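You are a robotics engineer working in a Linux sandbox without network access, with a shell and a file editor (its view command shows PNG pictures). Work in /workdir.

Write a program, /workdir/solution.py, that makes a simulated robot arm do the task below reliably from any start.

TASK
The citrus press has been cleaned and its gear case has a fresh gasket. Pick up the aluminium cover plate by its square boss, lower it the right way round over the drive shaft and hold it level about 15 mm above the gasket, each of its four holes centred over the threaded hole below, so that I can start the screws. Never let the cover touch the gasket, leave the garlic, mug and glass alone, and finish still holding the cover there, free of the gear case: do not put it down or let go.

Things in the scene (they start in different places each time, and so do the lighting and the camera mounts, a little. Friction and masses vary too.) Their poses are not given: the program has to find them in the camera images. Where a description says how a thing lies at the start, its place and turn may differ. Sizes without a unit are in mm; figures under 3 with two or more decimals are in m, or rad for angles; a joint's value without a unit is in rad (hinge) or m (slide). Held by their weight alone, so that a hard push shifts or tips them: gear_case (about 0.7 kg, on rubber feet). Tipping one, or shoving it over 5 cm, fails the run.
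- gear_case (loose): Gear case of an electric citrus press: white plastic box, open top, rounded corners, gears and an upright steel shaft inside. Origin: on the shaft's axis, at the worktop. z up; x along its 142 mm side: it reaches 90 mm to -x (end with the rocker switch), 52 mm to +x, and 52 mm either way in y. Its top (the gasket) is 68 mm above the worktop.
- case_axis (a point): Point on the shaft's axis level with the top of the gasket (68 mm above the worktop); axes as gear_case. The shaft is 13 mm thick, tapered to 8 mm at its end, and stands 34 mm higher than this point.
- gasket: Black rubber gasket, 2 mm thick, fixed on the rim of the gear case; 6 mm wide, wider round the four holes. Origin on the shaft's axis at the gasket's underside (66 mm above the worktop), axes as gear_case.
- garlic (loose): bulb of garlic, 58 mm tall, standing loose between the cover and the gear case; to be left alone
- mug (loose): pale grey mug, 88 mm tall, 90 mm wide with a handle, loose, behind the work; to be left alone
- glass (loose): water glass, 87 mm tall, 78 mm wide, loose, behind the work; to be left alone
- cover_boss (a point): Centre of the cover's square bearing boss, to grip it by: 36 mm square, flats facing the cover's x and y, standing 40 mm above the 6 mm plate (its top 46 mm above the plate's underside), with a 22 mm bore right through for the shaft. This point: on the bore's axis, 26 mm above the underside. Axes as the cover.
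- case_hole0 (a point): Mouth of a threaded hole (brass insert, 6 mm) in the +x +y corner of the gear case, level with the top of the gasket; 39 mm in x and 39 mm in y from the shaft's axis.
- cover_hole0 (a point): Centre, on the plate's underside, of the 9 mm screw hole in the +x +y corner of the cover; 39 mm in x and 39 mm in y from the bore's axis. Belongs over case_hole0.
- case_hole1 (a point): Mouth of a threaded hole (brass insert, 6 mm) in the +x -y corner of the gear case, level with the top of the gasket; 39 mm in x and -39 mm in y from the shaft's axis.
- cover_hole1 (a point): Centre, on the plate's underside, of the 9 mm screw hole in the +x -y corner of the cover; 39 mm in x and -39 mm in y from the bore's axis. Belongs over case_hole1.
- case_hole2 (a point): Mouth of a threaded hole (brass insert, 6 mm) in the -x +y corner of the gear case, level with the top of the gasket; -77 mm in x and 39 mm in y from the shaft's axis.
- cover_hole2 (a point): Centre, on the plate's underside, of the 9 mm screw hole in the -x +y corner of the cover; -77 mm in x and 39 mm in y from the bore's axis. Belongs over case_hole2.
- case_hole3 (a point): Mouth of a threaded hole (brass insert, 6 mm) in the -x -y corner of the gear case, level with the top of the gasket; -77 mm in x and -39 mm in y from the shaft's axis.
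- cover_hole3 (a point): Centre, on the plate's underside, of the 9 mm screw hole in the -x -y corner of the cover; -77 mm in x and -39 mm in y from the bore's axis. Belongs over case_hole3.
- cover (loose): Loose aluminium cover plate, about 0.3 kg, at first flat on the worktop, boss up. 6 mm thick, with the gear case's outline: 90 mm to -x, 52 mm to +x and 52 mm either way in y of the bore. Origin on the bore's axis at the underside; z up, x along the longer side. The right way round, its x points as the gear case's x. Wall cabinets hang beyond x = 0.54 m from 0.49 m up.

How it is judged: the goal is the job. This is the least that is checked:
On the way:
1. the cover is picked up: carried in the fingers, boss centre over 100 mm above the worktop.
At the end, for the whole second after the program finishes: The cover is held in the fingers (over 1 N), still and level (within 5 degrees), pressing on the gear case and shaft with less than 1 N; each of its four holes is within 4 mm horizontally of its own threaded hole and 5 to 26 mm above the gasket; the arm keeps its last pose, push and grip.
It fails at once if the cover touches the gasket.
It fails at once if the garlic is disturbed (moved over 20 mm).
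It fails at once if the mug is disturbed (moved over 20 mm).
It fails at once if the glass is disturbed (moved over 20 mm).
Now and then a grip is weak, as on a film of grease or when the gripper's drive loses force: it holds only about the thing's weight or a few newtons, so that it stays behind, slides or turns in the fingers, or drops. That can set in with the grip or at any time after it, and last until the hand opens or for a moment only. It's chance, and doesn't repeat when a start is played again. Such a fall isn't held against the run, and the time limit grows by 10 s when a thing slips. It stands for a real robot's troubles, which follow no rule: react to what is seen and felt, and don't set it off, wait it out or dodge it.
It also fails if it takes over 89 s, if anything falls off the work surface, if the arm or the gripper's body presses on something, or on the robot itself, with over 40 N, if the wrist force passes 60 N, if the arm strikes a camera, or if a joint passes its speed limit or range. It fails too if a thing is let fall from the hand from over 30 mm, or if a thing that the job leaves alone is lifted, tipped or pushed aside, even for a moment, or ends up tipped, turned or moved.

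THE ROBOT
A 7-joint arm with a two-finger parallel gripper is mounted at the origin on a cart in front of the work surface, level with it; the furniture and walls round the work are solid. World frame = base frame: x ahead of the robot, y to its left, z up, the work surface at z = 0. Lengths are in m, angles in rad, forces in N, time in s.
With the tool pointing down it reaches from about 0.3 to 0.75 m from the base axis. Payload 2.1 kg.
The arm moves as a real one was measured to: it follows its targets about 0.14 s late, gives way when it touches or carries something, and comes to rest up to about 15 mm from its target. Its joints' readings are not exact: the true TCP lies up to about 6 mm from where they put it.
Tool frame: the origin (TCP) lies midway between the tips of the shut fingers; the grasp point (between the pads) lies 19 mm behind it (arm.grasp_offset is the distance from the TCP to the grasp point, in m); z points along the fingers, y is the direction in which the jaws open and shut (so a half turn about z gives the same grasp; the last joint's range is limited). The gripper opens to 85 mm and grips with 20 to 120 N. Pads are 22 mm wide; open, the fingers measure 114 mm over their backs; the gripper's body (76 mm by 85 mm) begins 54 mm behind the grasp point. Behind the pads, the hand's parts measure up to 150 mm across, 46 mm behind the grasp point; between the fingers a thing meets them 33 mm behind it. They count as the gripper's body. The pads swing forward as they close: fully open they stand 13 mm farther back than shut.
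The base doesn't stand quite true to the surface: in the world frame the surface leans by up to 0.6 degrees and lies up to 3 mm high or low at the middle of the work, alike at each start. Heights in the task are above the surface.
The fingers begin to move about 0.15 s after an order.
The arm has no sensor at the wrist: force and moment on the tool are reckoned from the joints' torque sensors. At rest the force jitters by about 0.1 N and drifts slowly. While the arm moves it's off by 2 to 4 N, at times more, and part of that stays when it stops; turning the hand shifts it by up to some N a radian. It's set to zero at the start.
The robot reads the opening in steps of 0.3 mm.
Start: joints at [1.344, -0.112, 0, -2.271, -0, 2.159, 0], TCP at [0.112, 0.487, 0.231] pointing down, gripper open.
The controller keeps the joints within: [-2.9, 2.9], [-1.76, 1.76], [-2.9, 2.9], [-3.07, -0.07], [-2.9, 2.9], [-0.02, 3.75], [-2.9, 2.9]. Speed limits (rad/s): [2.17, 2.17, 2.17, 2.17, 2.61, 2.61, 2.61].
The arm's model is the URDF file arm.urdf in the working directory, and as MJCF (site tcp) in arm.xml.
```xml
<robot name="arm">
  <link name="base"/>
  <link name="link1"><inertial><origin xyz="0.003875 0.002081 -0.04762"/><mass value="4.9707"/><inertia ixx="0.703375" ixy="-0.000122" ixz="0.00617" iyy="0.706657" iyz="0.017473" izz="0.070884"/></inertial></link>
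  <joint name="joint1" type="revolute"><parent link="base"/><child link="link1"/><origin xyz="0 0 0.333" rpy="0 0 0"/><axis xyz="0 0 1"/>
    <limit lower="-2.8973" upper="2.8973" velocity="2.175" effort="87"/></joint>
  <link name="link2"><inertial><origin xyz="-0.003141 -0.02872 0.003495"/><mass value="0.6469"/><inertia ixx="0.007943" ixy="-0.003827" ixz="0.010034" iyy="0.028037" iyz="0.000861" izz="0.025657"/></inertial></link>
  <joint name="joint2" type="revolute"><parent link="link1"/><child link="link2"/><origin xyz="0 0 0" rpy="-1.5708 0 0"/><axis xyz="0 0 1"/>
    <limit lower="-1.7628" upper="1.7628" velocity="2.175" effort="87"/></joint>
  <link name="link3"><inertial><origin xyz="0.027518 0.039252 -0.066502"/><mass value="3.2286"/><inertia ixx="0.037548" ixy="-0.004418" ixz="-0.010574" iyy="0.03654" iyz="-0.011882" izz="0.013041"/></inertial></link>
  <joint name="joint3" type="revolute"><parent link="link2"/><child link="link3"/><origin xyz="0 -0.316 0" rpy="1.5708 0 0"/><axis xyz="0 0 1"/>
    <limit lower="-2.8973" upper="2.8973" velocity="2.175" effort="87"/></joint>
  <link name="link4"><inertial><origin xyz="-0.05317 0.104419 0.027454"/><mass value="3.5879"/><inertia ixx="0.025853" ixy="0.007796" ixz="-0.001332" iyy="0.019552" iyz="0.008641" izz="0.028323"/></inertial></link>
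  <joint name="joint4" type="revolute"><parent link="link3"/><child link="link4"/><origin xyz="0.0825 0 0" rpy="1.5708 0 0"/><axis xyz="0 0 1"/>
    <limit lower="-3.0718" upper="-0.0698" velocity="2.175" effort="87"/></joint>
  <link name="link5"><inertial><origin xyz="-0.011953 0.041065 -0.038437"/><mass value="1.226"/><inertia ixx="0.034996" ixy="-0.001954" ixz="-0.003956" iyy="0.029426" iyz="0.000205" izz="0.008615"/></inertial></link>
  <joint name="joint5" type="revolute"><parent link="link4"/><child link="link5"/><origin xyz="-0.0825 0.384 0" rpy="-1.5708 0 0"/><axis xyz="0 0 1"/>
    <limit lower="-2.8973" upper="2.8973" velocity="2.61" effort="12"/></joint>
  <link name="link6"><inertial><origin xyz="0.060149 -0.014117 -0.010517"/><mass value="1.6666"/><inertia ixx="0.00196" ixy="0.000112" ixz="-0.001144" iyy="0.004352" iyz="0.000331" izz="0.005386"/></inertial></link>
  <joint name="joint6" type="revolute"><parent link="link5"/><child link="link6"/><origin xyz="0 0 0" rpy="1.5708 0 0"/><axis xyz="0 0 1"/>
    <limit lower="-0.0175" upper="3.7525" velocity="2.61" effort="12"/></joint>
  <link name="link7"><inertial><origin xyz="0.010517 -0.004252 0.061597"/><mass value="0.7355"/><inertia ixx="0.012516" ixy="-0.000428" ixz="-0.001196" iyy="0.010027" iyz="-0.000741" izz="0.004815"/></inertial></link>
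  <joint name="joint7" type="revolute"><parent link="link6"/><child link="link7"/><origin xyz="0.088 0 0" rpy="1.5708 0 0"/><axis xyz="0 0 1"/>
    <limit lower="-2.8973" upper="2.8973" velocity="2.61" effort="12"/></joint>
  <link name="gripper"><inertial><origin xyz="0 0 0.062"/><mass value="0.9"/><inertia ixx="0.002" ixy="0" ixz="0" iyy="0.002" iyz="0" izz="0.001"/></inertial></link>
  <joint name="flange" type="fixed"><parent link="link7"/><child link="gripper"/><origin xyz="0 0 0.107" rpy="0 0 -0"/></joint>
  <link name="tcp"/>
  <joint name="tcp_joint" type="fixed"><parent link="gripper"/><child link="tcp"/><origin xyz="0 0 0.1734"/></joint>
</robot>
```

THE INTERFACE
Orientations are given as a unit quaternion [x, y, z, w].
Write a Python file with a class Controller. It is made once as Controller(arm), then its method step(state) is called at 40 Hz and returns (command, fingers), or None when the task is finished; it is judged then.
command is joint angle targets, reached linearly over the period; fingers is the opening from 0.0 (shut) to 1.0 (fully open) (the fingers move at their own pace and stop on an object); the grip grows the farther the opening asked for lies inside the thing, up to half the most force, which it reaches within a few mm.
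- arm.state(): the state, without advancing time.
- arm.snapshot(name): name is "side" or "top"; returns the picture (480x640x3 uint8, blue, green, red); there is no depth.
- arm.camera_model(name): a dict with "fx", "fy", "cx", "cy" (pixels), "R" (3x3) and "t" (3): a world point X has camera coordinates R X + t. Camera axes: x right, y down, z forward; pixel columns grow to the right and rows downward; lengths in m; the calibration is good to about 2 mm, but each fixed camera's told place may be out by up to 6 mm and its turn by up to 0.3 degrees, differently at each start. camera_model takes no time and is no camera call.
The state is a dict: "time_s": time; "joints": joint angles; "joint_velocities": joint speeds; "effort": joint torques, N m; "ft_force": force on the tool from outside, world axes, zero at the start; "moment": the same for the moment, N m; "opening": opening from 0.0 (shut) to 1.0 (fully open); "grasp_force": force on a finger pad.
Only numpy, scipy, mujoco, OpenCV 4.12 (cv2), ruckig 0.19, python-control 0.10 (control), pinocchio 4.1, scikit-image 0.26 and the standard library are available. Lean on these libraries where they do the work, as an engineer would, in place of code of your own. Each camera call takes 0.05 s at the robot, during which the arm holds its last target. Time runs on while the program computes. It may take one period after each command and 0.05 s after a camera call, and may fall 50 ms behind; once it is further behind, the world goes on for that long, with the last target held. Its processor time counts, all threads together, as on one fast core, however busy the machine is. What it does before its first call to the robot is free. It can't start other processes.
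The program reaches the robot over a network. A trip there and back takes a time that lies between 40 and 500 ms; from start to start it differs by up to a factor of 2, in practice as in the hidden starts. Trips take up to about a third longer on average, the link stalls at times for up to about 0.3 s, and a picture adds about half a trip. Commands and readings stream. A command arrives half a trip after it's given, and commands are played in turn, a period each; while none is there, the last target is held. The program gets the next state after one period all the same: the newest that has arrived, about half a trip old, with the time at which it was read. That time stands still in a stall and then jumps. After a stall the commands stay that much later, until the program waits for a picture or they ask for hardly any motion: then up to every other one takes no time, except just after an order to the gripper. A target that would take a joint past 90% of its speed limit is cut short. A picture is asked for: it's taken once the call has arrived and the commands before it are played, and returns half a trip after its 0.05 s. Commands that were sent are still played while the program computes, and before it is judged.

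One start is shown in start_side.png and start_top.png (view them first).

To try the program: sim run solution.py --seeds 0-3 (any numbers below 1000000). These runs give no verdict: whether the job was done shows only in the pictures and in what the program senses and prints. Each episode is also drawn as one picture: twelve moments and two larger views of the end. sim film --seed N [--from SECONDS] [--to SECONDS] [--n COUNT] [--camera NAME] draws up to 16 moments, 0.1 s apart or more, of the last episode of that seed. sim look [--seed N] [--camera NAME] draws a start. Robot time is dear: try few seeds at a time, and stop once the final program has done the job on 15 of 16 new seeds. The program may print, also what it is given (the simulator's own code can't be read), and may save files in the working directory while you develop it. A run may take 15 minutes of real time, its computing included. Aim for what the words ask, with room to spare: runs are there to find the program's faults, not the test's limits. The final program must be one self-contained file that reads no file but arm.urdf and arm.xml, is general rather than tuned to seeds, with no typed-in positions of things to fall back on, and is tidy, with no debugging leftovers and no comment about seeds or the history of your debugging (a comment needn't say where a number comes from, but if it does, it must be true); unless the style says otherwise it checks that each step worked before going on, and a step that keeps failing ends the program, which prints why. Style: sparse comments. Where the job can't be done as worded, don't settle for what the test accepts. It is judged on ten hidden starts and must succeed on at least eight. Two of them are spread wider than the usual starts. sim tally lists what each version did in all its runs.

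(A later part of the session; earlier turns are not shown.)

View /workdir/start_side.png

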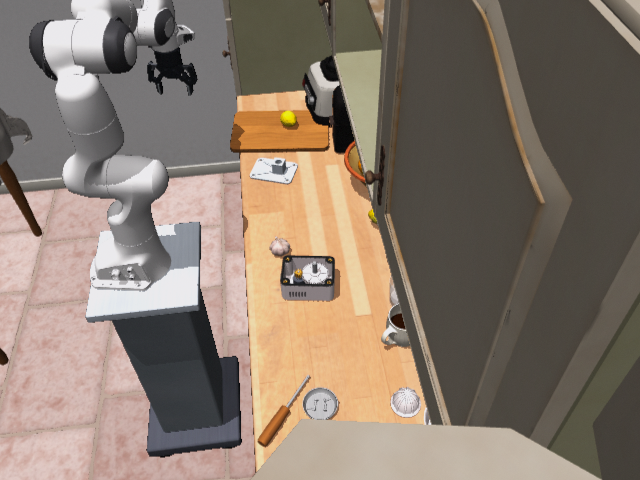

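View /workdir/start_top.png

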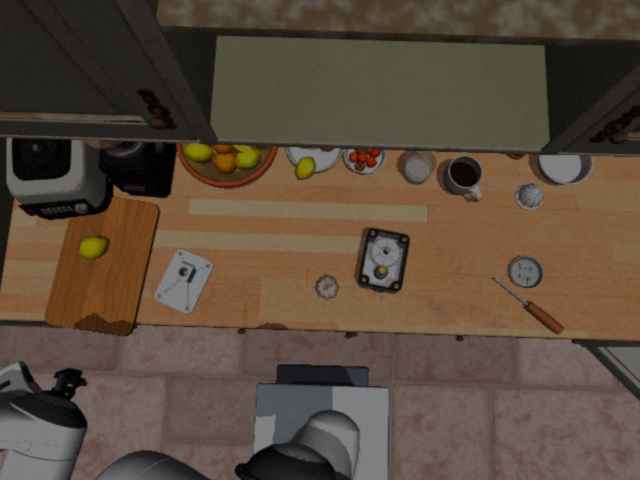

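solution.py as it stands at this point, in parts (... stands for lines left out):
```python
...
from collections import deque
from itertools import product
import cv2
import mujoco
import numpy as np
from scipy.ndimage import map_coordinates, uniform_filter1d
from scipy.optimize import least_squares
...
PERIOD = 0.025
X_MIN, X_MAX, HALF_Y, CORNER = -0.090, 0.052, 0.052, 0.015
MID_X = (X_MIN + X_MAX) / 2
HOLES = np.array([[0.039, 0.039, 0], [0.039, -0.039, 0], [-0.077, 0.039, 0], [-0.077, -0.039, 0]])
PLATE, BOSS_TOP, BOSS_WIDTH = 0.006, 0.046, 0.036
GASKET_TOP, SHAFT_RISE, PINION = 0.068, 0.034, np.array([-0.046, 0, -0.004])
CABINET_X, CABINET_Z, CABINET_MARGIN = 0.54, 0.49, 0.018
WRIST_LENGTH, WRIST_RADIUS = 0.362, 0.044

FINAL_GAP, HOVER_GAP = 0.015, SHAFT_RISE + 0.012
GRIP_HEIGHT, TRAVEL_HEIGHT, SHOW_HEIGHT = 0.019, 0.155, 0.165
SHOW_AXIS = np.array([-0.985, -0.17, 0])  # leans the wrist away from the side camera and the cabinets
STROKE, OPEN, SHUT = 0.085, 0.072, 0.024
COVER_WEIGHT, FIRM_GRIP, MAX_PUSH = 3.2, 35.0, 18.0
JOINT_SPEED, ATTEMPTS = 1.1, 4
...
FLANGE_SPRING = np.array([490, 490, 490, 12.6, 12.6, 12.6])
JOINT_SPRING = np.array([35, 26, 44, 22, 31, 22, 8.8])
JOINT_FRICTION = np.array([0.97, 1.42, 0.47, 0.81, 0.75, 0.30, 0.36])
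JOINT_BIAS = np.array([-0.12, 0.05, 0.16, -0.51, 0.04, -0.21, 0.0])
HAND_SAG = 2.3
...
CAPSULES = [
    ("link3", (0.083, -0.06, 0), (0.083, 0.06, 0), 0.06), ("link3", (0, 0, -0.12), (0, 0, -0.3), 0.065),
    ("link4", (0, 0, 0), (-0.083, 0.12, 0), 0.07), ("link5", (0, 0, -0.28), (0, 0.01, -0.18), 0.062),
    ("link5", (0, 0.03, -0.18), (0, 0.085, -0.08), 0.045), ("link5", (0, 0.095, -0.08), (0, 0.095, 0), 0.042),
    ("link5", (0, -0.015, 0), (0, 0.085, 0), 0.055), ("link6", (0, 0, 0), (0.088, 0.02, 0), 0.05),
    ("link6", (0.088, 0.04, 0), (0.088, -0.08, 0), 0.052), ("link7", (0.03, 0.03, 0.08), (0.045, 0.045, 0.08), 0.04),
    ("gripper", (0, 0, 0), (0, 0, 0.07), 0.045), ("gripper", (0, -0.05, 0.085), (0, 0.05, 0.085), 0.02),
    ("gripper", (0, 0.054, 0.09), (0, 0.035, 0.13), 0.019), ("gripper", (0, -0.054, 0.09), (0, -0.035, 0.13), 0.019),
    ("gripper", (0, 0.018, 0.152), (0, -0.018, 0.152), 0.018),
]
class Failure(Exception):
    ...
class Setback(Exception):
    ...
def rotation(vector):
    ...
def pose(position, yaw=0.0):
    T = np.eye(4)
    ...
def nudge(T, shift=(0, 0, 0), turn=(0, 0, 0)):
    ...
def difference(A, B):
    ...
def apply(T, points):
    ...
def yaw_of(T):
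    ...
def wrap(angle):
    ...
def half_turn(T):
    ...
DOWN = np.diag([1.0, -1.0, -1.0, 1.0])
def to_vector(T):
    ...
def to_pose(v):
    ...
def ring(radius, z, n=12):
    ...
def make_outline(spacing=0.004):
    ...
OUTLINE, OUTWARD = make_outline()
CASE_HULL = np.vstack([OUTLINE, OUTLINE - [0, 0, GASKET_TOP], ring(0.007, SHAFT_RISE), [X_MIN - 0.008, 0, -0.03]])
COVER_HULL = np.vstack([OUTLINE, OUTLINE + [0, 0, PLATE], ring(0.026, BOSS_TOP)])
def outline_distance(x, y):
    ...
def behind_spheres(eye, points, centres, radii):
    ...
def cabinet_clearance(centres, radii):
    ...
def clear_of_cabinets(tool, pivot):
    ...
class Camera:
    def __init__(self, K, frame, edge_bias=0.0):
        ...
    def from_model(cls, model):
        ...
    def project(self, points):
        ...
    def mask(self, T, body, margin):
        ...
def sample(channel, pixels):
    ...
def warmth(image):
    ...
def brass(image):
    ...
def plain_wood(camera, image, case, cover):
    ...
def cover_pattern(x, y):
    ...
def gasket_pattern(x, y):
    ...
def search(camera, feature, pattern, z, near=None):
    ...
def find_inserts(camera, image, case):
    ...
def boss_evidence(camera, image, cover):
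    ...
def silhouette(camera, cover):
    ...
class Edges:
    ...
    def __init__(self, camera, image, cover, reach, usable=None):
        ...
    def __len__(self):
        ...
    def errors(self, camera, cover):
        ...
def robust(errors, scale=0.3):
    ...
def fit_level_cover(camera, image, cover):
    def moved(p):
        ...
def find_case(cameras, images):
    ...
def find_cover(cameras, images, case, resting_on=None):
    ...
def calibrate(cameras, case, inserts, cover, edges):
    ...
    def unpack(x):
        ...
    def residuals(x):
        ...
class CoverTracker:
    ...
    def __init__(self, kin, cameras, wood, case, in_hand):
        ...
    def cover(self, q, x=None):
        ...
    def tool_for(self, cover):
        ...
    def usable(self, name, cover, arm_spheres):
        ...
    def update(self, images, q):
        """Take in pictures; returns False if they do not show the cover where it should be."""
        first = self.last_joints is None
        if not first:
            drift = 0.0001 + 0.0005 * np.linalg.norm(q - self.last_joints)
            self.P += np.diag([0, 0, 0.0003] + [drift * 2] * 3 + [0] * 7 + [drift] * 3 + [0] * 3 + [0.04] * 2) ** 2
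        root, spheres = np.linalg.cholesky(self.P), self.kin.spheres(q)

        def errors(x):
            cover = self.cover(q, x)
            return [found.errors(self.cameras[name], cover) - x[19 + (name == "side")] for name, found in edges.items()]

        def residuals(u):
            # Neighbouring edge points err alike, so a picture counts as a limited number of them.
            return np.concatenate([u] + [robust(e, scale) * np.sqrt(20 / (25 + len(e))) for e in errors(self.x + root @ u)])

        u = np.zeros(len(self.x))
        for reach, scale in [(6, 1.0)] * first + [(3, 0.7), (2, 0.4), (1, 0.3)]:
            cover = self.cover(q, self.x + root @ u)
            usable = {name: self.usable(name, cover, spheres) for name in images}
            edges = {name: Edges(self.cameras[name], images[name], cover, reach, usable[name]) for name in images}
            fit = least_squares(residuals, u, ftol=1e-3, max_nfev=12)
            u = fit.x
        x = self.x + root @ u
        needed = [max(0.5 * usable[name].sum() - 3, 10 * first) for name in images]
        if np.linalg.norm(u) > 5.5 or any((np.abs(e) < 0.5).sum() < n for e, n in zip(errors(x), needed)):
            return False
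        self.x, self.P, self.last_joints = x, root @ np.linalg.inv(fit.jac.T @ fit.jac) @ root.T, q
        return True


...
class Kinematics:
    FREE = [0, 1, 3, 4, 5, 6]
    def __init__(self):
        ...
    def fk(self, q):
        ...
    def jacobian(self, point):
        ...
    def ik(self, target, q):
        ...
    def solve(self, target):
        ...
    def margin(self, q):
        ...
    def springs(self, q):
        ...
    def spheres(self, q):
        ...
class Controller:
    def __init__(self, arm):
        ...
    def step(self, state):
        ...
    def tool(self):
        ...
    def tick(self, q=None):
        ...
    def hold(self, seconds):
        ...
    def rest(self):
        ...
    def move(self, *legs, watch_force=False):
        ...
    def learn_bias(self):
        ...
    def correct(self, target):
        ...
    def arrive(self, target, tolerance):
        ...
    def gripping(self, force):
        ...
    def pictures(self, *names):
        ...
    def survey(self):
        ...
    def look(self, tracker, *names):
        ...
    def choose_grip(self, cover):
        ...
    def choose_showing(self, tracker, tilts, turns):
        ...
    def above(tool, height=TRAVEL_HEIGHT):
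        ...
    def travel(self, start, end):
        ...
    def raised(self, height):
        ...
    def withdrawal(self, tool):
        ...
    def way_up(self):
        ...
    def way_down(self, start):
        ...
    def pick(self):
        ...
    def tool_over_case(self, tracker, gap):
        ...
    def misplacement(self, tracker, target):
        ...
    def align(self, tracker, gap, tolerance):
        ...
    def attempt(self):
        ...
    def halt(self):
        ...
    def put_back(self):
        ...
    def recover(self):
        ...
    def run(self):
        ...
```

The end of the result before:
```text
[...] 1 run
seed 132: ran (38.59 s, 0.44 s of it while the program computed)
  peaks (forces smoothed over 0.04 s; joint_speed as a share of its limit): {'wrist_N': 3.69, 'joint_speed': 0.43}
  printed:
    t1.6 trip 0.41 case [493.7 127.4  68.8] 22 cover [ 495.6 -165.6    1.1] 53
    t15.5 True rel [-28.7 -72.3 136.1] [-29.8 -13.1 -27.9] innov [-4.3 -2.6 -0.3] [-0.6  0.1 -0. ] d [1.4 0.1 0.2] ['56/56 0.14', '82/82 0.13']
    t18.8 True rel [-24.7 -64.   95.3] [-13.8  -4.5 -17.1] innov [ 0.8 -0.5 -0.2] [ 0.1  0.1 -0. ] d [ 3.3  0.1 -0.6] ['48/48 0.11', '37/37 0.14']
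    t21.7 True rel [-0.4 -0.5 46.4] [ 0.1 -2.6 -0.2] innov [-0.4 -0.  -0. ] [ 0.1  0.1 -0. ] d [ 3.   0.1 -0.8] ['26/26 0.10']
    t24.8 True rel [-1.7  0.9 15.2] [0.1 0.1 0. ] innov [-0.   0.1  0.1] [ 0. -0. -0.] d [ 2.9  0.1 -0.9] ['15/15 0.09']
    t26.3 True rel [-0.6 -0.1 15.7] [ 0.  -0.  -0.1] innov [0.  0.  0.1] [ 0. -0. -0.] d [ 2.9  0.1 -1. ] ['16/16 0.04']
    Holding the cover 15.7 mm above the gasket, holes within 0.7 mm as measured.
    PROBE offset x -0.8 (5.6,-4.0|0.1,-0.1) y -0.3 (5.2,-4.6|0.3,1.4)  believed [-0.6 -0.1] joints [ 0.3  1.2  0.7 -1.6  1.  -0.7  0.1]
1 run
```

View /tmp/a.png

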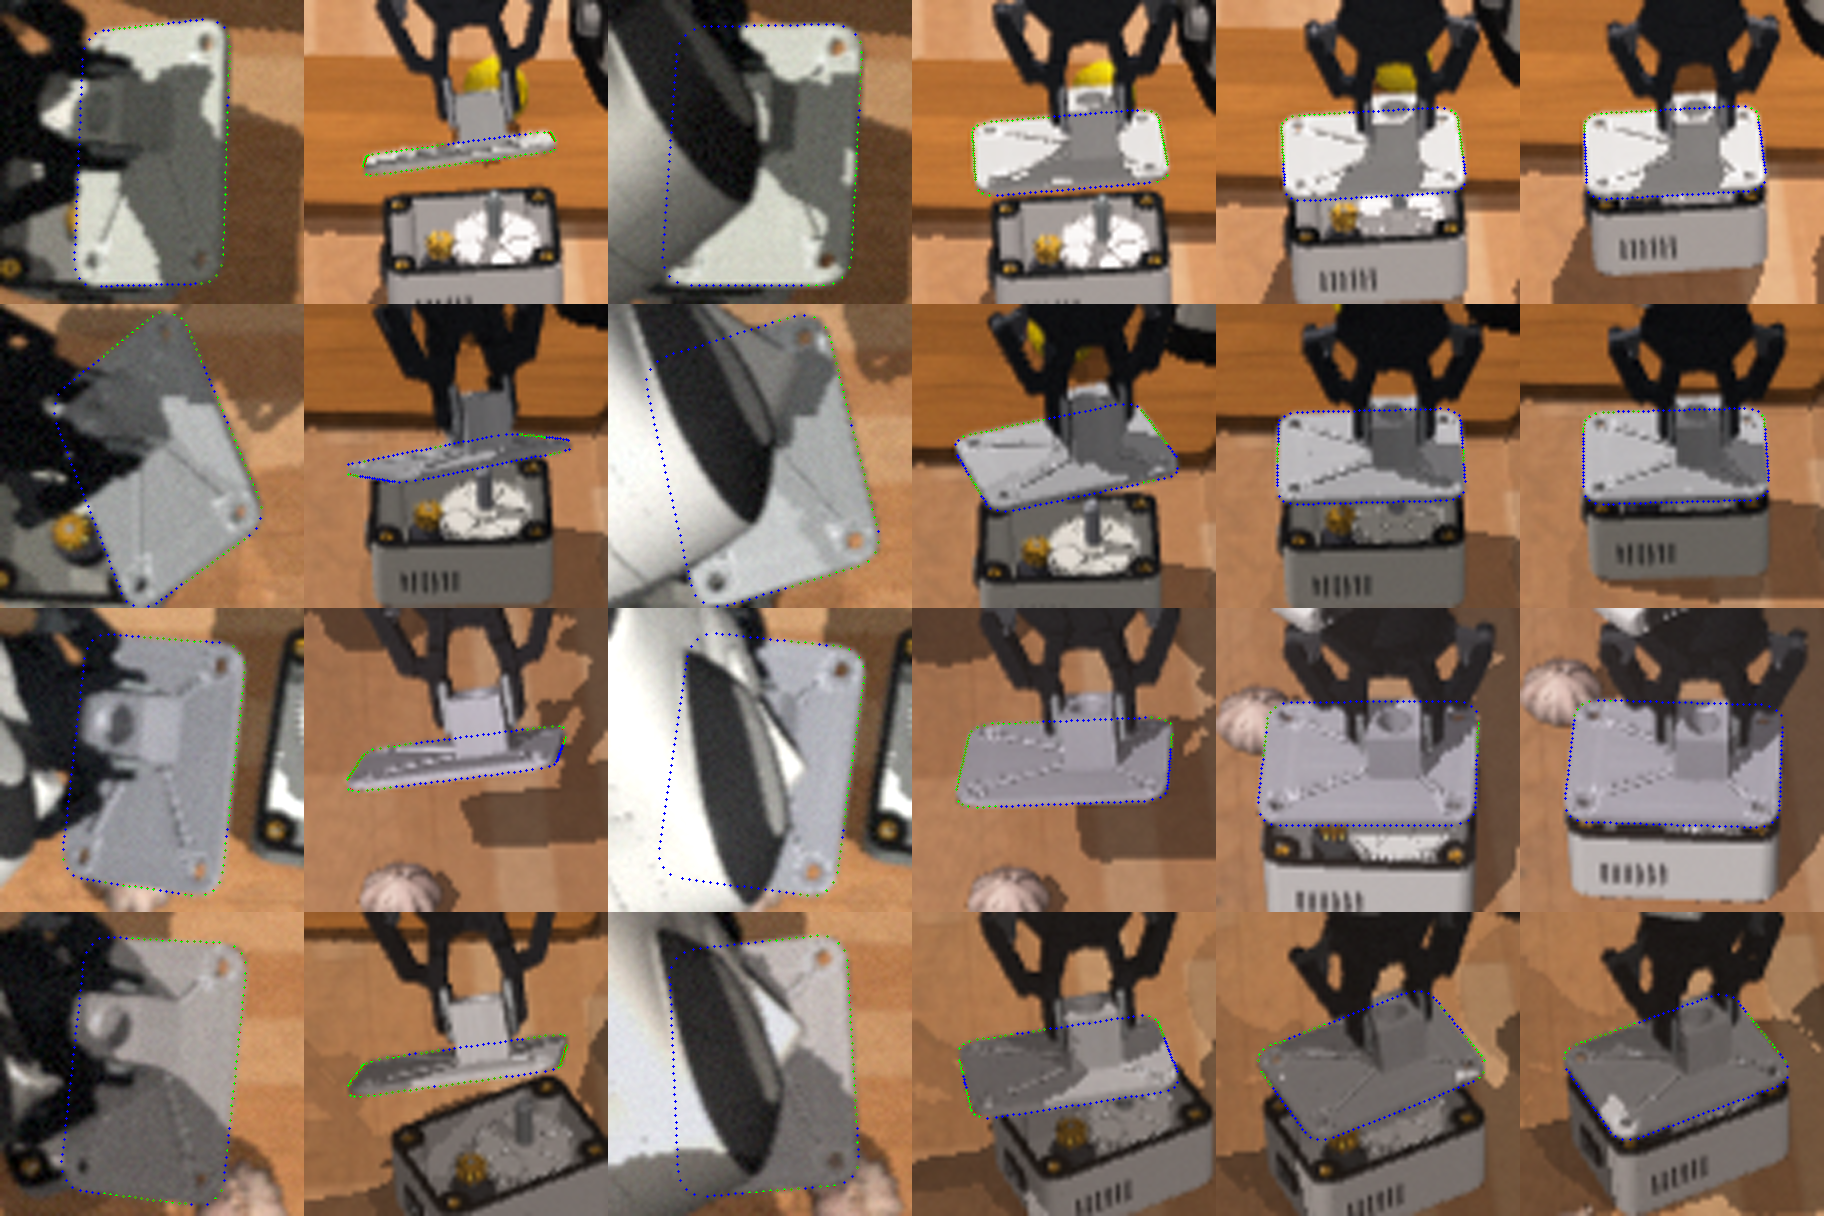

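```bash
cd /workdir; python - <<'E'
s=open('solution.py').read()
def rep(a,b):
    global s
    assert s.count(a)==1,a
    s=s.replace(a,b)
rep("""        needed = [max(0.5 * usable[name].sum() - 3, 10 * first) for name in images]
        if np.linalg.norm(u) > 5.5 or any((np.abs(e) < 0.5).sum() < n for e, n in zip(errors(x), needed)):
""","""        fitting = np.array([(np.abs(e) < 0.5).sum() for e in errors(x)])
        expected = np.array([usable[name].sum() for name in images])
        if np.linalg.norm(u) > 5.5 or (fitting < 0.5 * expected - 3).any() or (first and fitting.sum() < 20):
""")
rep("WRIST_LENGTH, WRIST_RADIUS = 0.362, 0.044","WRIST_LENGTH, WRIST_RADIUS = 0.362, 0.044  # a cylinder behind the TCP that encloses the wrist's top")
open('solution.py','w').write(s)
E
sed -n '1,55p;325,800p' solution.py; awk 'length>120{print FILENAME": "FNR": "length}' solution.py
```

```text
"""Pick up the gear case's cover and hold it 15 mm above the gasket, holes aligned.

The wrist hides the held cover from the top camera, so the cover is first shown to both cameras
tilted, beside the case; from there the joint readings and the side camera track it.
"""
from collections import deque
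from itertools import product

import cv2
import mujoco
import numpy as np
from scipy.ndimage import map_coordinates, uniform_filter1d
from scipy.optimize import least_squares

cv2.setNumThreads(1)

PERIOD = 0.025
X_MIN, X_MAX, HALF_Y, CORNER = -0.090, 0.052, 0.052, 0.015
MID_X = (X_MIN + X_MAX) / 2
HOLES = np.array([[0.039, 0.039, 0], [0.039, -0.039, 0], [-0.077, 0.039, 0], [-0.077, -0.039, 0]])
PLATE, BOSS_TOP, BOSS_WIDTH = 0.006, 0.046, 0.036
GASKET_TOP, SHAFT_RISE, PINION = 0.068, 0.034, np.array([-0.046, 0, -0.004])
CABINET_X, CABINET_Z, CABINET_MARGIN = 0.54, 0.49, 0.018
WRIST_LENGTH, WRIST_RADIUS = 0.362, 0.044  # a cylinder behind the TCP that encloses the wrist's top

FINAL_GAP, HOVER_GAP = 0.015, SHAFT_RISE + 0.012
GRIP_HEIGHT, TRAVEL_HEIGHT, SHOW_HEIGHT = 0.019, 0.155, 0.165
SHOW_AXIS = np.array([-0.985, -0.17, 0])  # leans the wrist away from the side camera and the cabinets
STROKE, OPEN, SHUT = 0.085, 0.072, 0.024
COVER_WEIGHT, FIRM_GRIP, MAX_PUSH = 3.2, 35.0, 18.0
JOINT_SPEED, ATTEMPTS = 1.1, 4

# The arm's servo as springs (at the flange and in the joints) against dry friction, fitted to step tests.
FLANGE_SPRING = np.array([490, 490, 490, 12.6, 12.6, 12.6])
JOINT_SPRING = np.array([35, 26, 44, 22, 31, 22, 8.8])
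JOINT_FRICTION = np.array([0.97, 1.42, 0.47, 0.81, 0.75, 0.30, 0.36])
JOINT_BIAS = np.array([-0.12, 0.05, 0.16, -0.51, 0.04, -0.21, 0.0])
HAND_SAG = 2.3

# Capsules that enclose the arm and hand: body, two ends, radius.
CAPSULES = [
    ("link3", (0.083, -0.06, 0), (0.083, 0.06, 0), 0.06), ("link3", (0, 0, -0.12), (0, 0, -0.3), 0.065),
    ("link4", (0, 0, 0), (-0.083, 0.12, 0), 0.07), ("link5", (0, 0, -0.28), (0, 0.01, -0.18), 0.062),
    ("link5", (0, 0.03, -0.18), (0, 0.085, -0.08), 0.045), ("link5", (0, 0.095, -0.08), (0, 0.095, 0), 0.042),
    ("link5", (0, -0.015, 0), (0, 0.085, 0), 0.055), ("link6", (0, 0, 0), (0.088, 0.02, 0), 0.05),
    ("link6", (0.088, 0.04, 0), (0.088, -0.08, 0), 0.052), ("link7", (0.03, 0.03, 0.08), (0.045, 0.045, 0.08), 0.04),
    ("gripper", (0, 0, 0), (0, 0, 0.07), 0.045), ("gripper", (0, -0.05, 0.085), (0, 0.05, 0.085), 0.02),
    ("gripper", (0, 0.054, 0.09), (0, 0.035, 0.13), 0.019), ("gripper", (0, -0.054, 0.09), (0, -0.035, 0.13), 0.019),
    ("gripper", (0, 0.018, 0.152), (0, -0.018, 0.152), 0.018),
]


class Failure(Exception):
    """The job cannot go on."""


def robust(errors, scale=0.3):
    """Pixel errors as residuals of a Cauchy loss."""
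    return np.sign(errors) * np.sqrt(np.log1p((errors / scale) ** 2))


def fit_level_cover(camera, image, cover):
    def moved(p):
        return nudge(cover, [1e-3 * p[0], 1e-3 * p[1], 0], [0, 0, 1e-2 * p[2]])

    for reach in (3, 1.5):
        edges = Edges(camera, image, cover, reach)
        cover = moved(least_squares(lambda p: np.append(robust(edges.errors(camera, moved(p))), 0.01 * p), np.zeros(3)).x)
    return cover, edges


def find_case(cameras, images):
    """The case's rough pose at the gasket and its inserts' pixels per camera, or None."""
    dark = {name: np.log(image.max(2) + 10) for name, image in images.items()}
    score, case = search(cameras["top"], dark["top"], gasket_pattern, GASKET_TOP)
    yellow = brass(images["top"])
    case = max(case, half_turn(case),
               key=lambda T: sample(yellow, cameras["top"].project(apply(T, PINION + ring(0.006, 0)))).mean())
    inserts = {}
    for name, camera in cameras.items():
        seen = search(camera, dark[name], gasket_pattern, GASKET_TOP, case)[1]
        inserts[name], contrast = find_inserts(camera, images[name], seen)
        if score < 0.4 or contrast < 8:
            return None
    return case, inserts


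def find_cover(cameras, images, case, resting_on=None):
    """The cover's rough pose and its edges per camera, or None. It lies on the worktop or on the given pose."""
    grey = {name: np.clip(warmth(image), 0.05, 0.3) for name, image in images.items()}
    cover = resting_on
    if cover is None:
        mask = cameras["top"].mask(case, CASE_HULL, 1)
        score, cover = search(cameras["top"], grey["top"] * (1 - mask) + 0.3 * mask, cover_pattern, PLATE)
        cover[2, 3] = 0
        if score < 0.6:
            return None
    options = []
    for guess in cover, half_turn(cover):
        poses, edges, evidence = {}, {}, 0.0
        for name, camera in cameras.items():
            seen = guess
            if resting_on is None:
                seen = nudge(search(camera, grey[name], cover_pattern, PLATE, guess)[1], [0, 0, -PLATE])
            poses[name], edges[name] = fit_level_cover(camera, images[name], seen)
            evidence += boss_evidence(camera, images[name], poses[name])
        options.append((evidence, poses["top"], edges))
    evidence, cover, edges = max(options, key=lambda option: option[0])
    return (cover, edges) if evidence > 0.12 and min(map(len, edges.values())) > 20 else None


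def calibrate(cameras, case, inserts, cover, edges):
    """Adjust cameras, worktop and both parts together, within their stated errors, until the views agree."""
    sigma = np.array(([0.0035] * 3 + [0.003] * 3) * 2 + [0.002, 0.005, 0.005] + [0.05, 0.05, 0.2] * 2 + [0.2] * 2)
    middle = (case[:2, 3] + cover[:2, 3]) / 2

    def unpack(x):
        p = x * sigma
        adjusted = {name: Camera(c.K, nudge(c.frame, p[6 * k:6 * k + 3], p[6 * k + 3:6 * k + 6]), p[21 + k])
                    for k, (name, c) in enumerate(cameras.items())}
        worktop = nudge(pose([*middle, p[12]]), turn=[p[13], p[14], 0]) @ pose([*-middle, 0])
        parts = [worktop @ nudge(T, [v[0], v[1], 0], [0, 0, v[2]]) for T, v in ((case, p[15:18]), (cover, p[18:21]))]
        return adjusted, *parts

    def residuals(x):
        adjusted, new_case, new_cover = unpack(x)
        out = [x]
        for name, camera in adjusted.items():
            out.append((camera.project(apply(new_case, HOLES)) - inserts[name]).ravel() / 0.12)
            out.append(0.7 * robust(edges[name].errors(camera, new_cover)))
        return np.concatenate(out)

    adjusted, case, cover = unpack(least_squares(residuals, np.zeros(len(sigma)), ftol=1e-4, max_nfev=25).x)
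    misfit = max(np.abs(camera.project(apply(case, HOLES)) - inserts[name]).max() for name, camera in adjusted.items())
    if misfit > 0.8:
        raise Setback("the two cameras disagree about the gear case")
    return adjusted, case, cover


class CoverTracker:
    """Iterated Kalman filter for the held cover's pose in the cameras' frame.

    State: the cover's shift and turn in the hand (6), the joints' offsets (7),
    the base's shift and turn about the case (6), and each camera's edge bias (2).
    """

    def __init__(self, kin, cameras, wood, case, in_hand):
        self.kin, self.cameras, self.wood, self.case, self.in_hand = kin, cameras, wood, case, in_hand
        self.x = np.zeros(21)
        self.P = np.diag([0.005, 0.0008, 0.004, 0.01, 0.014, 0.01] + [0.004] * 7 + [0.004] * 6 + [0.1] * 2) ** 2
        self.last_joints = None

    def cover(self, q, x=None):
        x = self.x if x is None else x
        T = self.kin.fk(q + x[6:13]) @ nudge(np.eye(4), x[:3], x[3:6]) @ self.in_hand
        return nudge(T, x[13:16] + (rotation(x[16:19]) - np.eye(3)) @ (T[:3, 3] - self.case[:3, 3]), x[16:19])

    def tool_for(self, cover):
        """The tool pose, by the joints' readings, that puts the cover there."""
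        tool = cover @ np.linalg.inv(self.in_hand)
        for _ in range(2):
            q, _ = self.kin.solve(tool)
            tool = cover @ np.linalg.inv(self.cover(q)) @ self.kin.fk(q)
        return tool

    def usable(self, name, cover, arm_spheres):
        """Outline points that stand against plain wood and that the arm does not hide."""
        camera = self.cameras[name]
        points, pixels, _, hidden = silhouette(camera, cover)
        hidden |= behind_spheres(camera.centre, apply(cover, points), *arm_spheres)
        return ~hidden & (sample(self.wood[name], pixels) > 0.5)

    def update(self, images, q):
        """Take in pictures; returns False if they do not show the cover where it should be."""
        first = self.last_joints is None
        if not first:
            drift = 0.0001 + 0.0005 * np.linalg.norm(q - self.last_joints)
            self.P += np.diag([0, 0, 0.0003] + [drift * 2] * 3 + [0] * 7 + [drift] * 3 + [0] * 3 + [0.04] * 2) ** 2
        root, spheres = np.linalg.cholesky(self.P), self.kin.spheres(q)

        def errors(x):
            cover = self.cover(q, x)
            return [found.errors(self.cameras[name], cover) - x[19 + (name == "side")] for name, found in edges.items()]

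        def residuals(u):
            # Neighbouring edge points err alike, so a picture counts as a limited number of them.
            return np.concatenate([u] + [robust(e, scale) * np.sqrt(20 / (25 + len(e))) for e in errors(self.x + root @ u)])

        u = np.zeros(len(self.x))
        for reach, scale in [(6, 1.0)] * first + [(3, 0.7), (2, 0.4), (1, 0.3)]:
            cover = self.cover(q, self.x + root @ u)
            usable = {name: self.usable(name, cover, spheres) for name in images}
            edges = {name: Edges(self.cameras[name], images[name], cover, reach, usable[name]) for name in images}
            fit = least_squares(residuals, u, ftol=1e-3, max_nfev=12)
            u = fit.x
        x = self.x + root @ u
        fitting = np.array([(np.abs(e) < 0.5).sum() for e in errors(x)])
        expected = np.array([usable[name].sum() for name in images])
        if np.linalg.norm(u) > 5.5 or (fitting < 0.5 * expected - 3).any() or (first and fitting.sum() < 20):
            return False
        self.x, self.P, self.last_joints = x, root @ np.linalg.inv(fit.jac.T @ fit.jac) @ root.T, q
        return True


# ---------------------------------------------------------------- arm

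class Kinematics:
    FREE = [0, 1, 3, 4, 5, 6]

    def __init__(self):
        self.model = mujoco.MjModel.from_xml_path("arm.xml")
        self.data = mujoco.MjData(self.model)
        self.flange = self.model.body("gripper").id

    def fk(self, q):
        self.data.qpos[:] = q
        mujoco.mj_kinematics(self.model, self.data)
        T = np.eye(4)
        T[:3, :3], T[:3, 3] = self.data.site_xmat[0].reshape(3, 3), self.data.site_xpos[0]
        return T

    def jacobian(self, point):
        """For a world point on the hand, at the joints last given to fk."""
        J = np.zeros((6, 7))
        mujoco.mj_comPos(self.model, self.data)
        mujoco.mj_jac(self.model, self.data, J[:3], J[3:], np.array(point), self.flange)
        return J

    def ik(self, target, q):
        """Joints for a tool pose, near q and with its third joint."""
        q = q.copy()
        for _ in range(25):
            T = self.fk(q)
            error = difference(target, T)
            if np.abs(error).max() < 2e-5:
                break
            J = self.jacobian(T[:3, 3])[:, self.FREE]
            step = np.linalg.solve(J.T @ J + 1e-5 * np.eye(6), J.T @ error)
            q[self.FREE] += step / max(1, np.abs(step).max() / 0.4)
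        return q

    def solve(self, target):
        """Joints for a tool pose with the elbow up, and their least distance from a limit."""
        v = to_vector(target)
        azimuth = np.arctan2(v[1], v[0])
        q = self.ik(target, np.array([azimuth, 0.1, 0, -2.3, 0, 2.4, azimuth - v[5]]))
        reached = np.abs(difference(target, self.fk(q))).max() < 1e-3
        return q, self.margin(q) if reached else -1.0

    def margin(self, q):
        return min((q - self.model.jnt_range[:, 0]).min(), (self.model.jnt_range[:, 1] - q).min())

    def springs(self, q):
        """The servo's stiffness matrix, and the joint torques that carry 1 N at the TCP."""
        lift = self.jacobian(self.fk(q)[:3, 3])[2]
        J = self.jacobian(self.data.xpos[self.flange])
        return J.T @ (FLANGE_SPRING[:, None] * J) + np.diag(JOINT_SPRING), lift

    def spheres(self, q):
        self.fk(q)
        centres = [self.data.body(name).xpos + np.linspace(a, b, 8) @ self.data.body(name).xmat.reshape(3, 3).T
                   for name, a, b, _ in CAPSULES]
        return np.vstack(centres), np.repeat([capsule[3] for capsule in CAPSULES], 8)


class Controller:
    def __init__(self, arm):
        self.arm, self.kin = arm, Kinematics()
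        self.state = arm.state()
        self.told_cameras = {name: Camera.from_model(arm.camera_model(name)) for name in ("top", "side")}
        self.reference = np.array(self.state["joints"], float)
        self.home = self.kin.fk(self.reference)
        self.command = self.reference.copy()
        self.direction, self.friction, self.bias = np.zeros(7), np.zeros(7), JOINT_BIAS.copy()
        self.opening, self.load, self.least_grip = OPEN, HAND_SAG, None
        self.trip = 0.5
        self.cameras = self.wood = self.case = self.grasp = None
        self.job = self.run()

    def step(self, state):
        self.state = state
        try:
            next(self.job)
        except StopIteration:
            return None
        except Failure as failure:
            print("Stopped:", failure)
            return None
        return self.command, self.opening / STROKE

    # ------------------------------------------------------------ motion

    def tool(self):
        return self.kin.fk(self.state["joints"])

    def tick(self, q=None):
        """One period towards joints q, with weight and friction fed forward through the servo's springs."""
        if q is not None:
            self.direction = np.clip(self.direction + (q - self.reference) / 0.0005, -1, 1)
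            self.reference = q
        self.friction += np.clip(self.direction - self.friction, -0.4, 0.4)
        K, lift = self.kin.springs(self.reference)
        self.command = self.reference + np.linalg.solve(K, self.bias + self.load * lift + self.friction * JOINT_FRICTION)
        yield
        if self.least_grip is not None and not self.gripping(self.least_grip):
            raise Setback("the grip on the cover gave way")

    def hold(self, seconds):
        for _ in range(round(seconds / PERIOD)):
            yield from self.tick()

    def rest(self):
        """Hold until the readings show the arm at rest after the last command."""
        due = self.state["time_s"] + self.trip + 0.3
        recent = deque(maxlen=5)
        while self.state["time_s"] < due + 1.0:
            if not recent or self.state["time_s"] > recent[-1][0]:
                recent.append((self.state["time_s"], np.array(self.state["joints"])))
            if recent[-1][0] > due and np.abs(recent[-1][1] - recent[0][1]).max() < 4e-4:
                break
            yield from self.tick()

    def move(self, *legs, watch_force=False):
        """Follow straight legs, each (tool pose, speed), with the corners rounded."""
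        start, joints, times = to_vector(self.kin.fk(self.reference)), [self.reference], [0.0]
        for target, speed in legs:
            change = to_vector(target) - start
            seconds = max(np.linalg.norm(change[:3]) / speed, np.linalg.norm(change[3:5]) / 0.5, 1e-3)
            n = int(max(seconds / 0.1, abs(change[5]) / 0.15)) + 1
            for _ in range(n):
                start = start + change / n
                joints.append(self.kin.ik(to_pose(start), joints[-1]))
                times.append(times[-1] + max(seconds / n, np.abs(joints[-1] - joints[-2]).max() / JOINT_SPEED))
        if min(map(self.kin.margin, joints)) < 0.03:
            raise Failure("the path runs into a joint's limit")
        width = int(np.clip(times[-1] / PERIOD / 2, 5, 13)) | 1
        ticks = np.arange(-width, times[-1] / PERIOD + width + 1) * PERIOD
        path = np.column_stack([np.interp(ticks, times, joint) for joint in np.transpose(joints)])
        for _ in range(2):
            path = uniform_filter1d(path, width, axis=0, mode="nearest")
        force = np.array(self.state["ft_force"])
        for q in path:
            yield from self.tick(q)
            if watch_force and np.linalg.norm(self.state["ft_force"] - force) > MAX_PUSH:
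                raise Setback("the hand ran into something")

    def learn_bias(self):
        """At rest: update the servo's unmodelled torque, and plan on from where the arm really is."""
        q = np.array(self.state["joints"], float)
        if np.linalg.norm(difference(self.kin.fk(self.reference), self.kin.fk(q))[:3]) > 0.012:
            raise Setback("something holds the arm back")
        torque = self.kin.springs(q)[0] @ (self.reference - q)
        slack = (1 - np.abs(self.friction)) * JOINT_FRICTION
        self.bias += 0.8 * (torque - np.clip(torque, -slack, slack))
        self.reference, self.direction = q, np.zeros(7)

    def correct(self, target):
        """A small move from rest; joints that hardly need to turn are left to stick."""
        start = self.reference
        change = self.kin.ik(target, start) - start
        change[np.abs(change) < 0.0005] = 0
        self.direction = np.sign(change)
        for u in np.linspace(0, 1, 10):
            yield from self.tick(start + u * change)

    def arrive(self, target, tolerance):
        for _ in range(4):
            yield from self.rest()
            self.learn_bias()
            error = difference(target, self.tool())
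            if np.linalg.norm(error[:3]) < tolerance and np.linalg.norm(error[3:]) < 0.02:
                return
            yield from self.correct(target)
        raise Setback("the arm does not settle on its target")

    # ------------------------------------------------------------ sensing

    def gripping(self, force):
        stopped = self.opening == SHUT and self.state["opening"] * STROKE > SHUT + 0.004
        return stopped and abs(self.state["grasp_force"]) >= force

    def pictures(self, *names):
        yield from self.hold(0.45)
        images = {name: np.float32(self.arm.snapshot(name)) for name in names}
        yield from self.tick()
        return images

    def survey(self):
        """Find case and cover with the arm out of the way; returns the cover's pose."""
        started = self.arm.state()["time_s"]
        images = {name: np.float32(self.arm.snapshot(name)) for name in self.told_cameras}
        if self.case is None:
            self.trip = np.clip((self.arm.state()["time_s"] - started) / 3, 0.05, 0.7)
        case = find_case(self.told_cameras, images)
        if case is None:
            fallen = self.cameras and find_cover(self.cameras, images, self.case, resting_on=self.case)
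            if not fallen:
                raise Setback("the gear case is not to be seen")
            print("The cover has fallen onto the gear case: the gasket should be checked.")
            return fallen[0]
        cover = find_cover(self.told_cameras, images, case[0])
        if cover is None:
            raise Setback("the cover is not to be seen lying flat, boss up")
        self.cameras, self.case, cover = calibrate(self.told_cameras, *case, *cover)
        self.wood = {name: plain_wood(camera, images[name], self.case, cover) for name, camera in self.cameras.items()}
        return cover

    def look(self, tracker, *names):
        images = yield from self.pictures(*names)
        q = np.array(self.state["joints"])
        if not tracker.update(images, q):
            raise Setback("the cover is not where the hand should have it")
        self.learn_bias()

    # ------------------------------------------------------------ planning

    def choose_grip(self, cover):
        """Tool pose in the cover's frame. Jaws along x if possible: the pads then bear the overhanging end."""
        for yaws in (-np.pi / 2, np.pi / 2), (0, np.pi):
            grips = [pose([0, 0, GRIP_HEIGHT], yaw) @ DOWN for yaw in yaws]
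            margins = [min(self.kin.solve(T @ grip)[1] for T in (cover, self.case)) for grip in grips]
            if max(margins) > 0.2:
                return grips[np.argmax(margins)]
        raise Failure("cover or gear case is out of reach")

    def choose_showing(self, tracker, tilts, turns):
        """A tool pose near the case, tilted little, in which both cameras see much of the plate against wood."""
        best = (-np.inf, None)
        x, y = self.case[:2, 3]
        places = [(0.12, 0.0), (0.16, 0.0)] if y < 0 else [(-0.06, 0.0), (-0.07, 0.04)]
        for (dy, dz), tilt, turn in product(places, tilts, turns):
            position = [min(x, 0.47), y + dy, SHOW_HEIGHT + dz]
            cover = nudge(pose(position, yaw_of(self.case) + turn), turn=tilt * SHOW_AXIS)
            tool = cover @ np.linalg.inv(tracker.in_hand)
            q, margin = self.kin.solve(tool)
            spheres = self.kin.spheres(q)
            seen = {name: tracker.usable(name, cover, spheres).sum() for name in self.cameras}
            score = min(seen["top"], 40) + 0.4 * seen["side"] - 60 * abs(dy) - 100 * dz - 80 * tilt
            if margin > 0.15 and cabinet_clearance(*spheres) > 0.005 and score > best[0]:
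                best = (score, tool)
        if best[1] is None:
            raise Failure("there is no pose in which to show the cover to the cameras")
        return best[1]

    @staticmethod
    def above(tool, height=TRAVEL_HEIGHT):
        """The tool upright at that height, drawn back from the cabinets."""
        v = to_vector(tool)
        return to_pose([min(v[0], CABINET_X - WRIST_RADIUS - 1.5 * CABINET_MARGIN), v[1], height, 0, 0, v[5]])

    def travel(self, start, end):
        """Legs between two poses at travelling height, keeping well out from the base."""
        middle = (to_vector(start) + to_vector(end)) / 2
        middle[:2] *= max(1, 0.42 / np.linalg.norm(middle[:2]))
        return [(to_pose(middle), 0.35), (end, 0.35)]

    def raised(self, height):
        """The grasp pose with the hand higher."""
        tool = nudge(self.grasp, [0, 0, height])
        return clear_of_cabinets(tool, tool[:3, 3])

    def withdrawal(self, tool):
        """Legs straight up until a held cover is off the shaft, then to travelling height."""
        steps = [nudge(tool, [0, 0, dz]) for dz in np.arange(0.01, TRAVEL_HEIGHT - 0.01 - tool[2, 3], 0.01)]
        return [(clear_of_cabinets(T, T[:3, 3]), 0.12) for T in steps] + [(self.above(tool), 0.15)]

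    def way_up(self):
        """Poses from just above the grasp, past the cabinets' edge, to travelling height."""
        low = self.raised(0.065)
        return [low, self.above(low, min(low[2, 3] + 0.015, TRAVEL_HEIGHT)), self.above(low)]

    def way_down(self, start):
        """Legs from a pose at travelling height to 45 mm above the grasp."""
        *lower, top = self.way_up()
        return self.travel(start, top) + [(T, 0.2) for T in reversed(lower)] + [(self.raised(0.045), 0.15)]

    # ------------------------------------------------------------ the job

    def pick(self):
        yield from self.move(*self.way_down(self.tool()))
        yield from self.arrive(self.raised(0.045), 0.004)
        yield from self.move((self.grasp, 0.08), watch_force=True)
        yield from self.arrive(self.grasp, 0.003)
        for opening in np.linspace(OPEN, SHUT, 32):
            self.opening = opening
            yield from self.tick()
        yield from self.hold(0.2)
        yield from self.rest()
        if not self.gripping(FIRM_GRIP) or abs(self.state["opening"] * STROKE - BOSS_WIDTH) > 0.003:
            raise Setback("the fingers did not get a firm hold of the boss")
        self.least_grip = 0.85 * self.state["grasp_force"]
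        self.load += COVER_WEIGHT

    def tool_over_case(self, tracker, gap):
        cover = self.case @ pose([0, 0, gap])
        tool = tracker.tool_for(cover)
        return tool if gap <= FINAL_GAP else clear_of_cabinets(tool, cover[:3, 3])

    def misplacement(self, tracker, target):
        """How far the cover's holes are from where the target puts them: at most, sideways and in height."""
        wanted = tracker.cover(self.kin.ik(target, self.reference))
        error = apply(tracker.cover(self.state["joints"]), HOLES) - apply(wanted, HOLES)
        return np.linalg.norm(error[:, :2], axis=1).max(), np.abs(error[:, 2]).max()

    def align(self, tracker, gap, tolerance):
        """Look and correct until the holes are in place; the tolerance doubles if the joints keep sticking."""
        for limit in tolerance * np.array([1, 1, 1, 1.5, 1.5, 2, 2]):
            yield from self.look(tracker, "side")
            target = self.tool_over_case(tracker, gap)
            sideways, height = self.misplacement(tracker, target)
            if sideways < limit and height < 0.003:
                return target
            yield from self.correct(target)
        raise Setback("the cover does not settle over the holes")

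    def attempt(self):
        self.grasp = None
        cover = self.survey()
        grip = self.choose_grip(cover)
        self.grasp = cover @ grip
        tracker = CoverTracker(self.kin, self.cameras, self.wood, self.case, np.linalg.inv(grip))
        showings = [self.choose_showing(tracker, [0.55], [-0.5, 0, 0.5]),
                    self.choose_showing(tracker, [0.15, 0.25, 0.35], [-0.3, 0, 0.3])]
        yield from self.pick()

        up = self.way_up()
        yield from self.move((self.raised(0.045), 0.12), *[(T, 0.2) for T in up], *self.travel(up[-1], showings[0]))
        yield from self.look(tracker, "top", "side")
        yield from self.move((showings[1], 0.15))
        yield from self.look(tracker, "top", "side")

solution.py: 337: 122
solution.py: 456: 124
solution.py: 572: 121
solution.py: 813: 122
```

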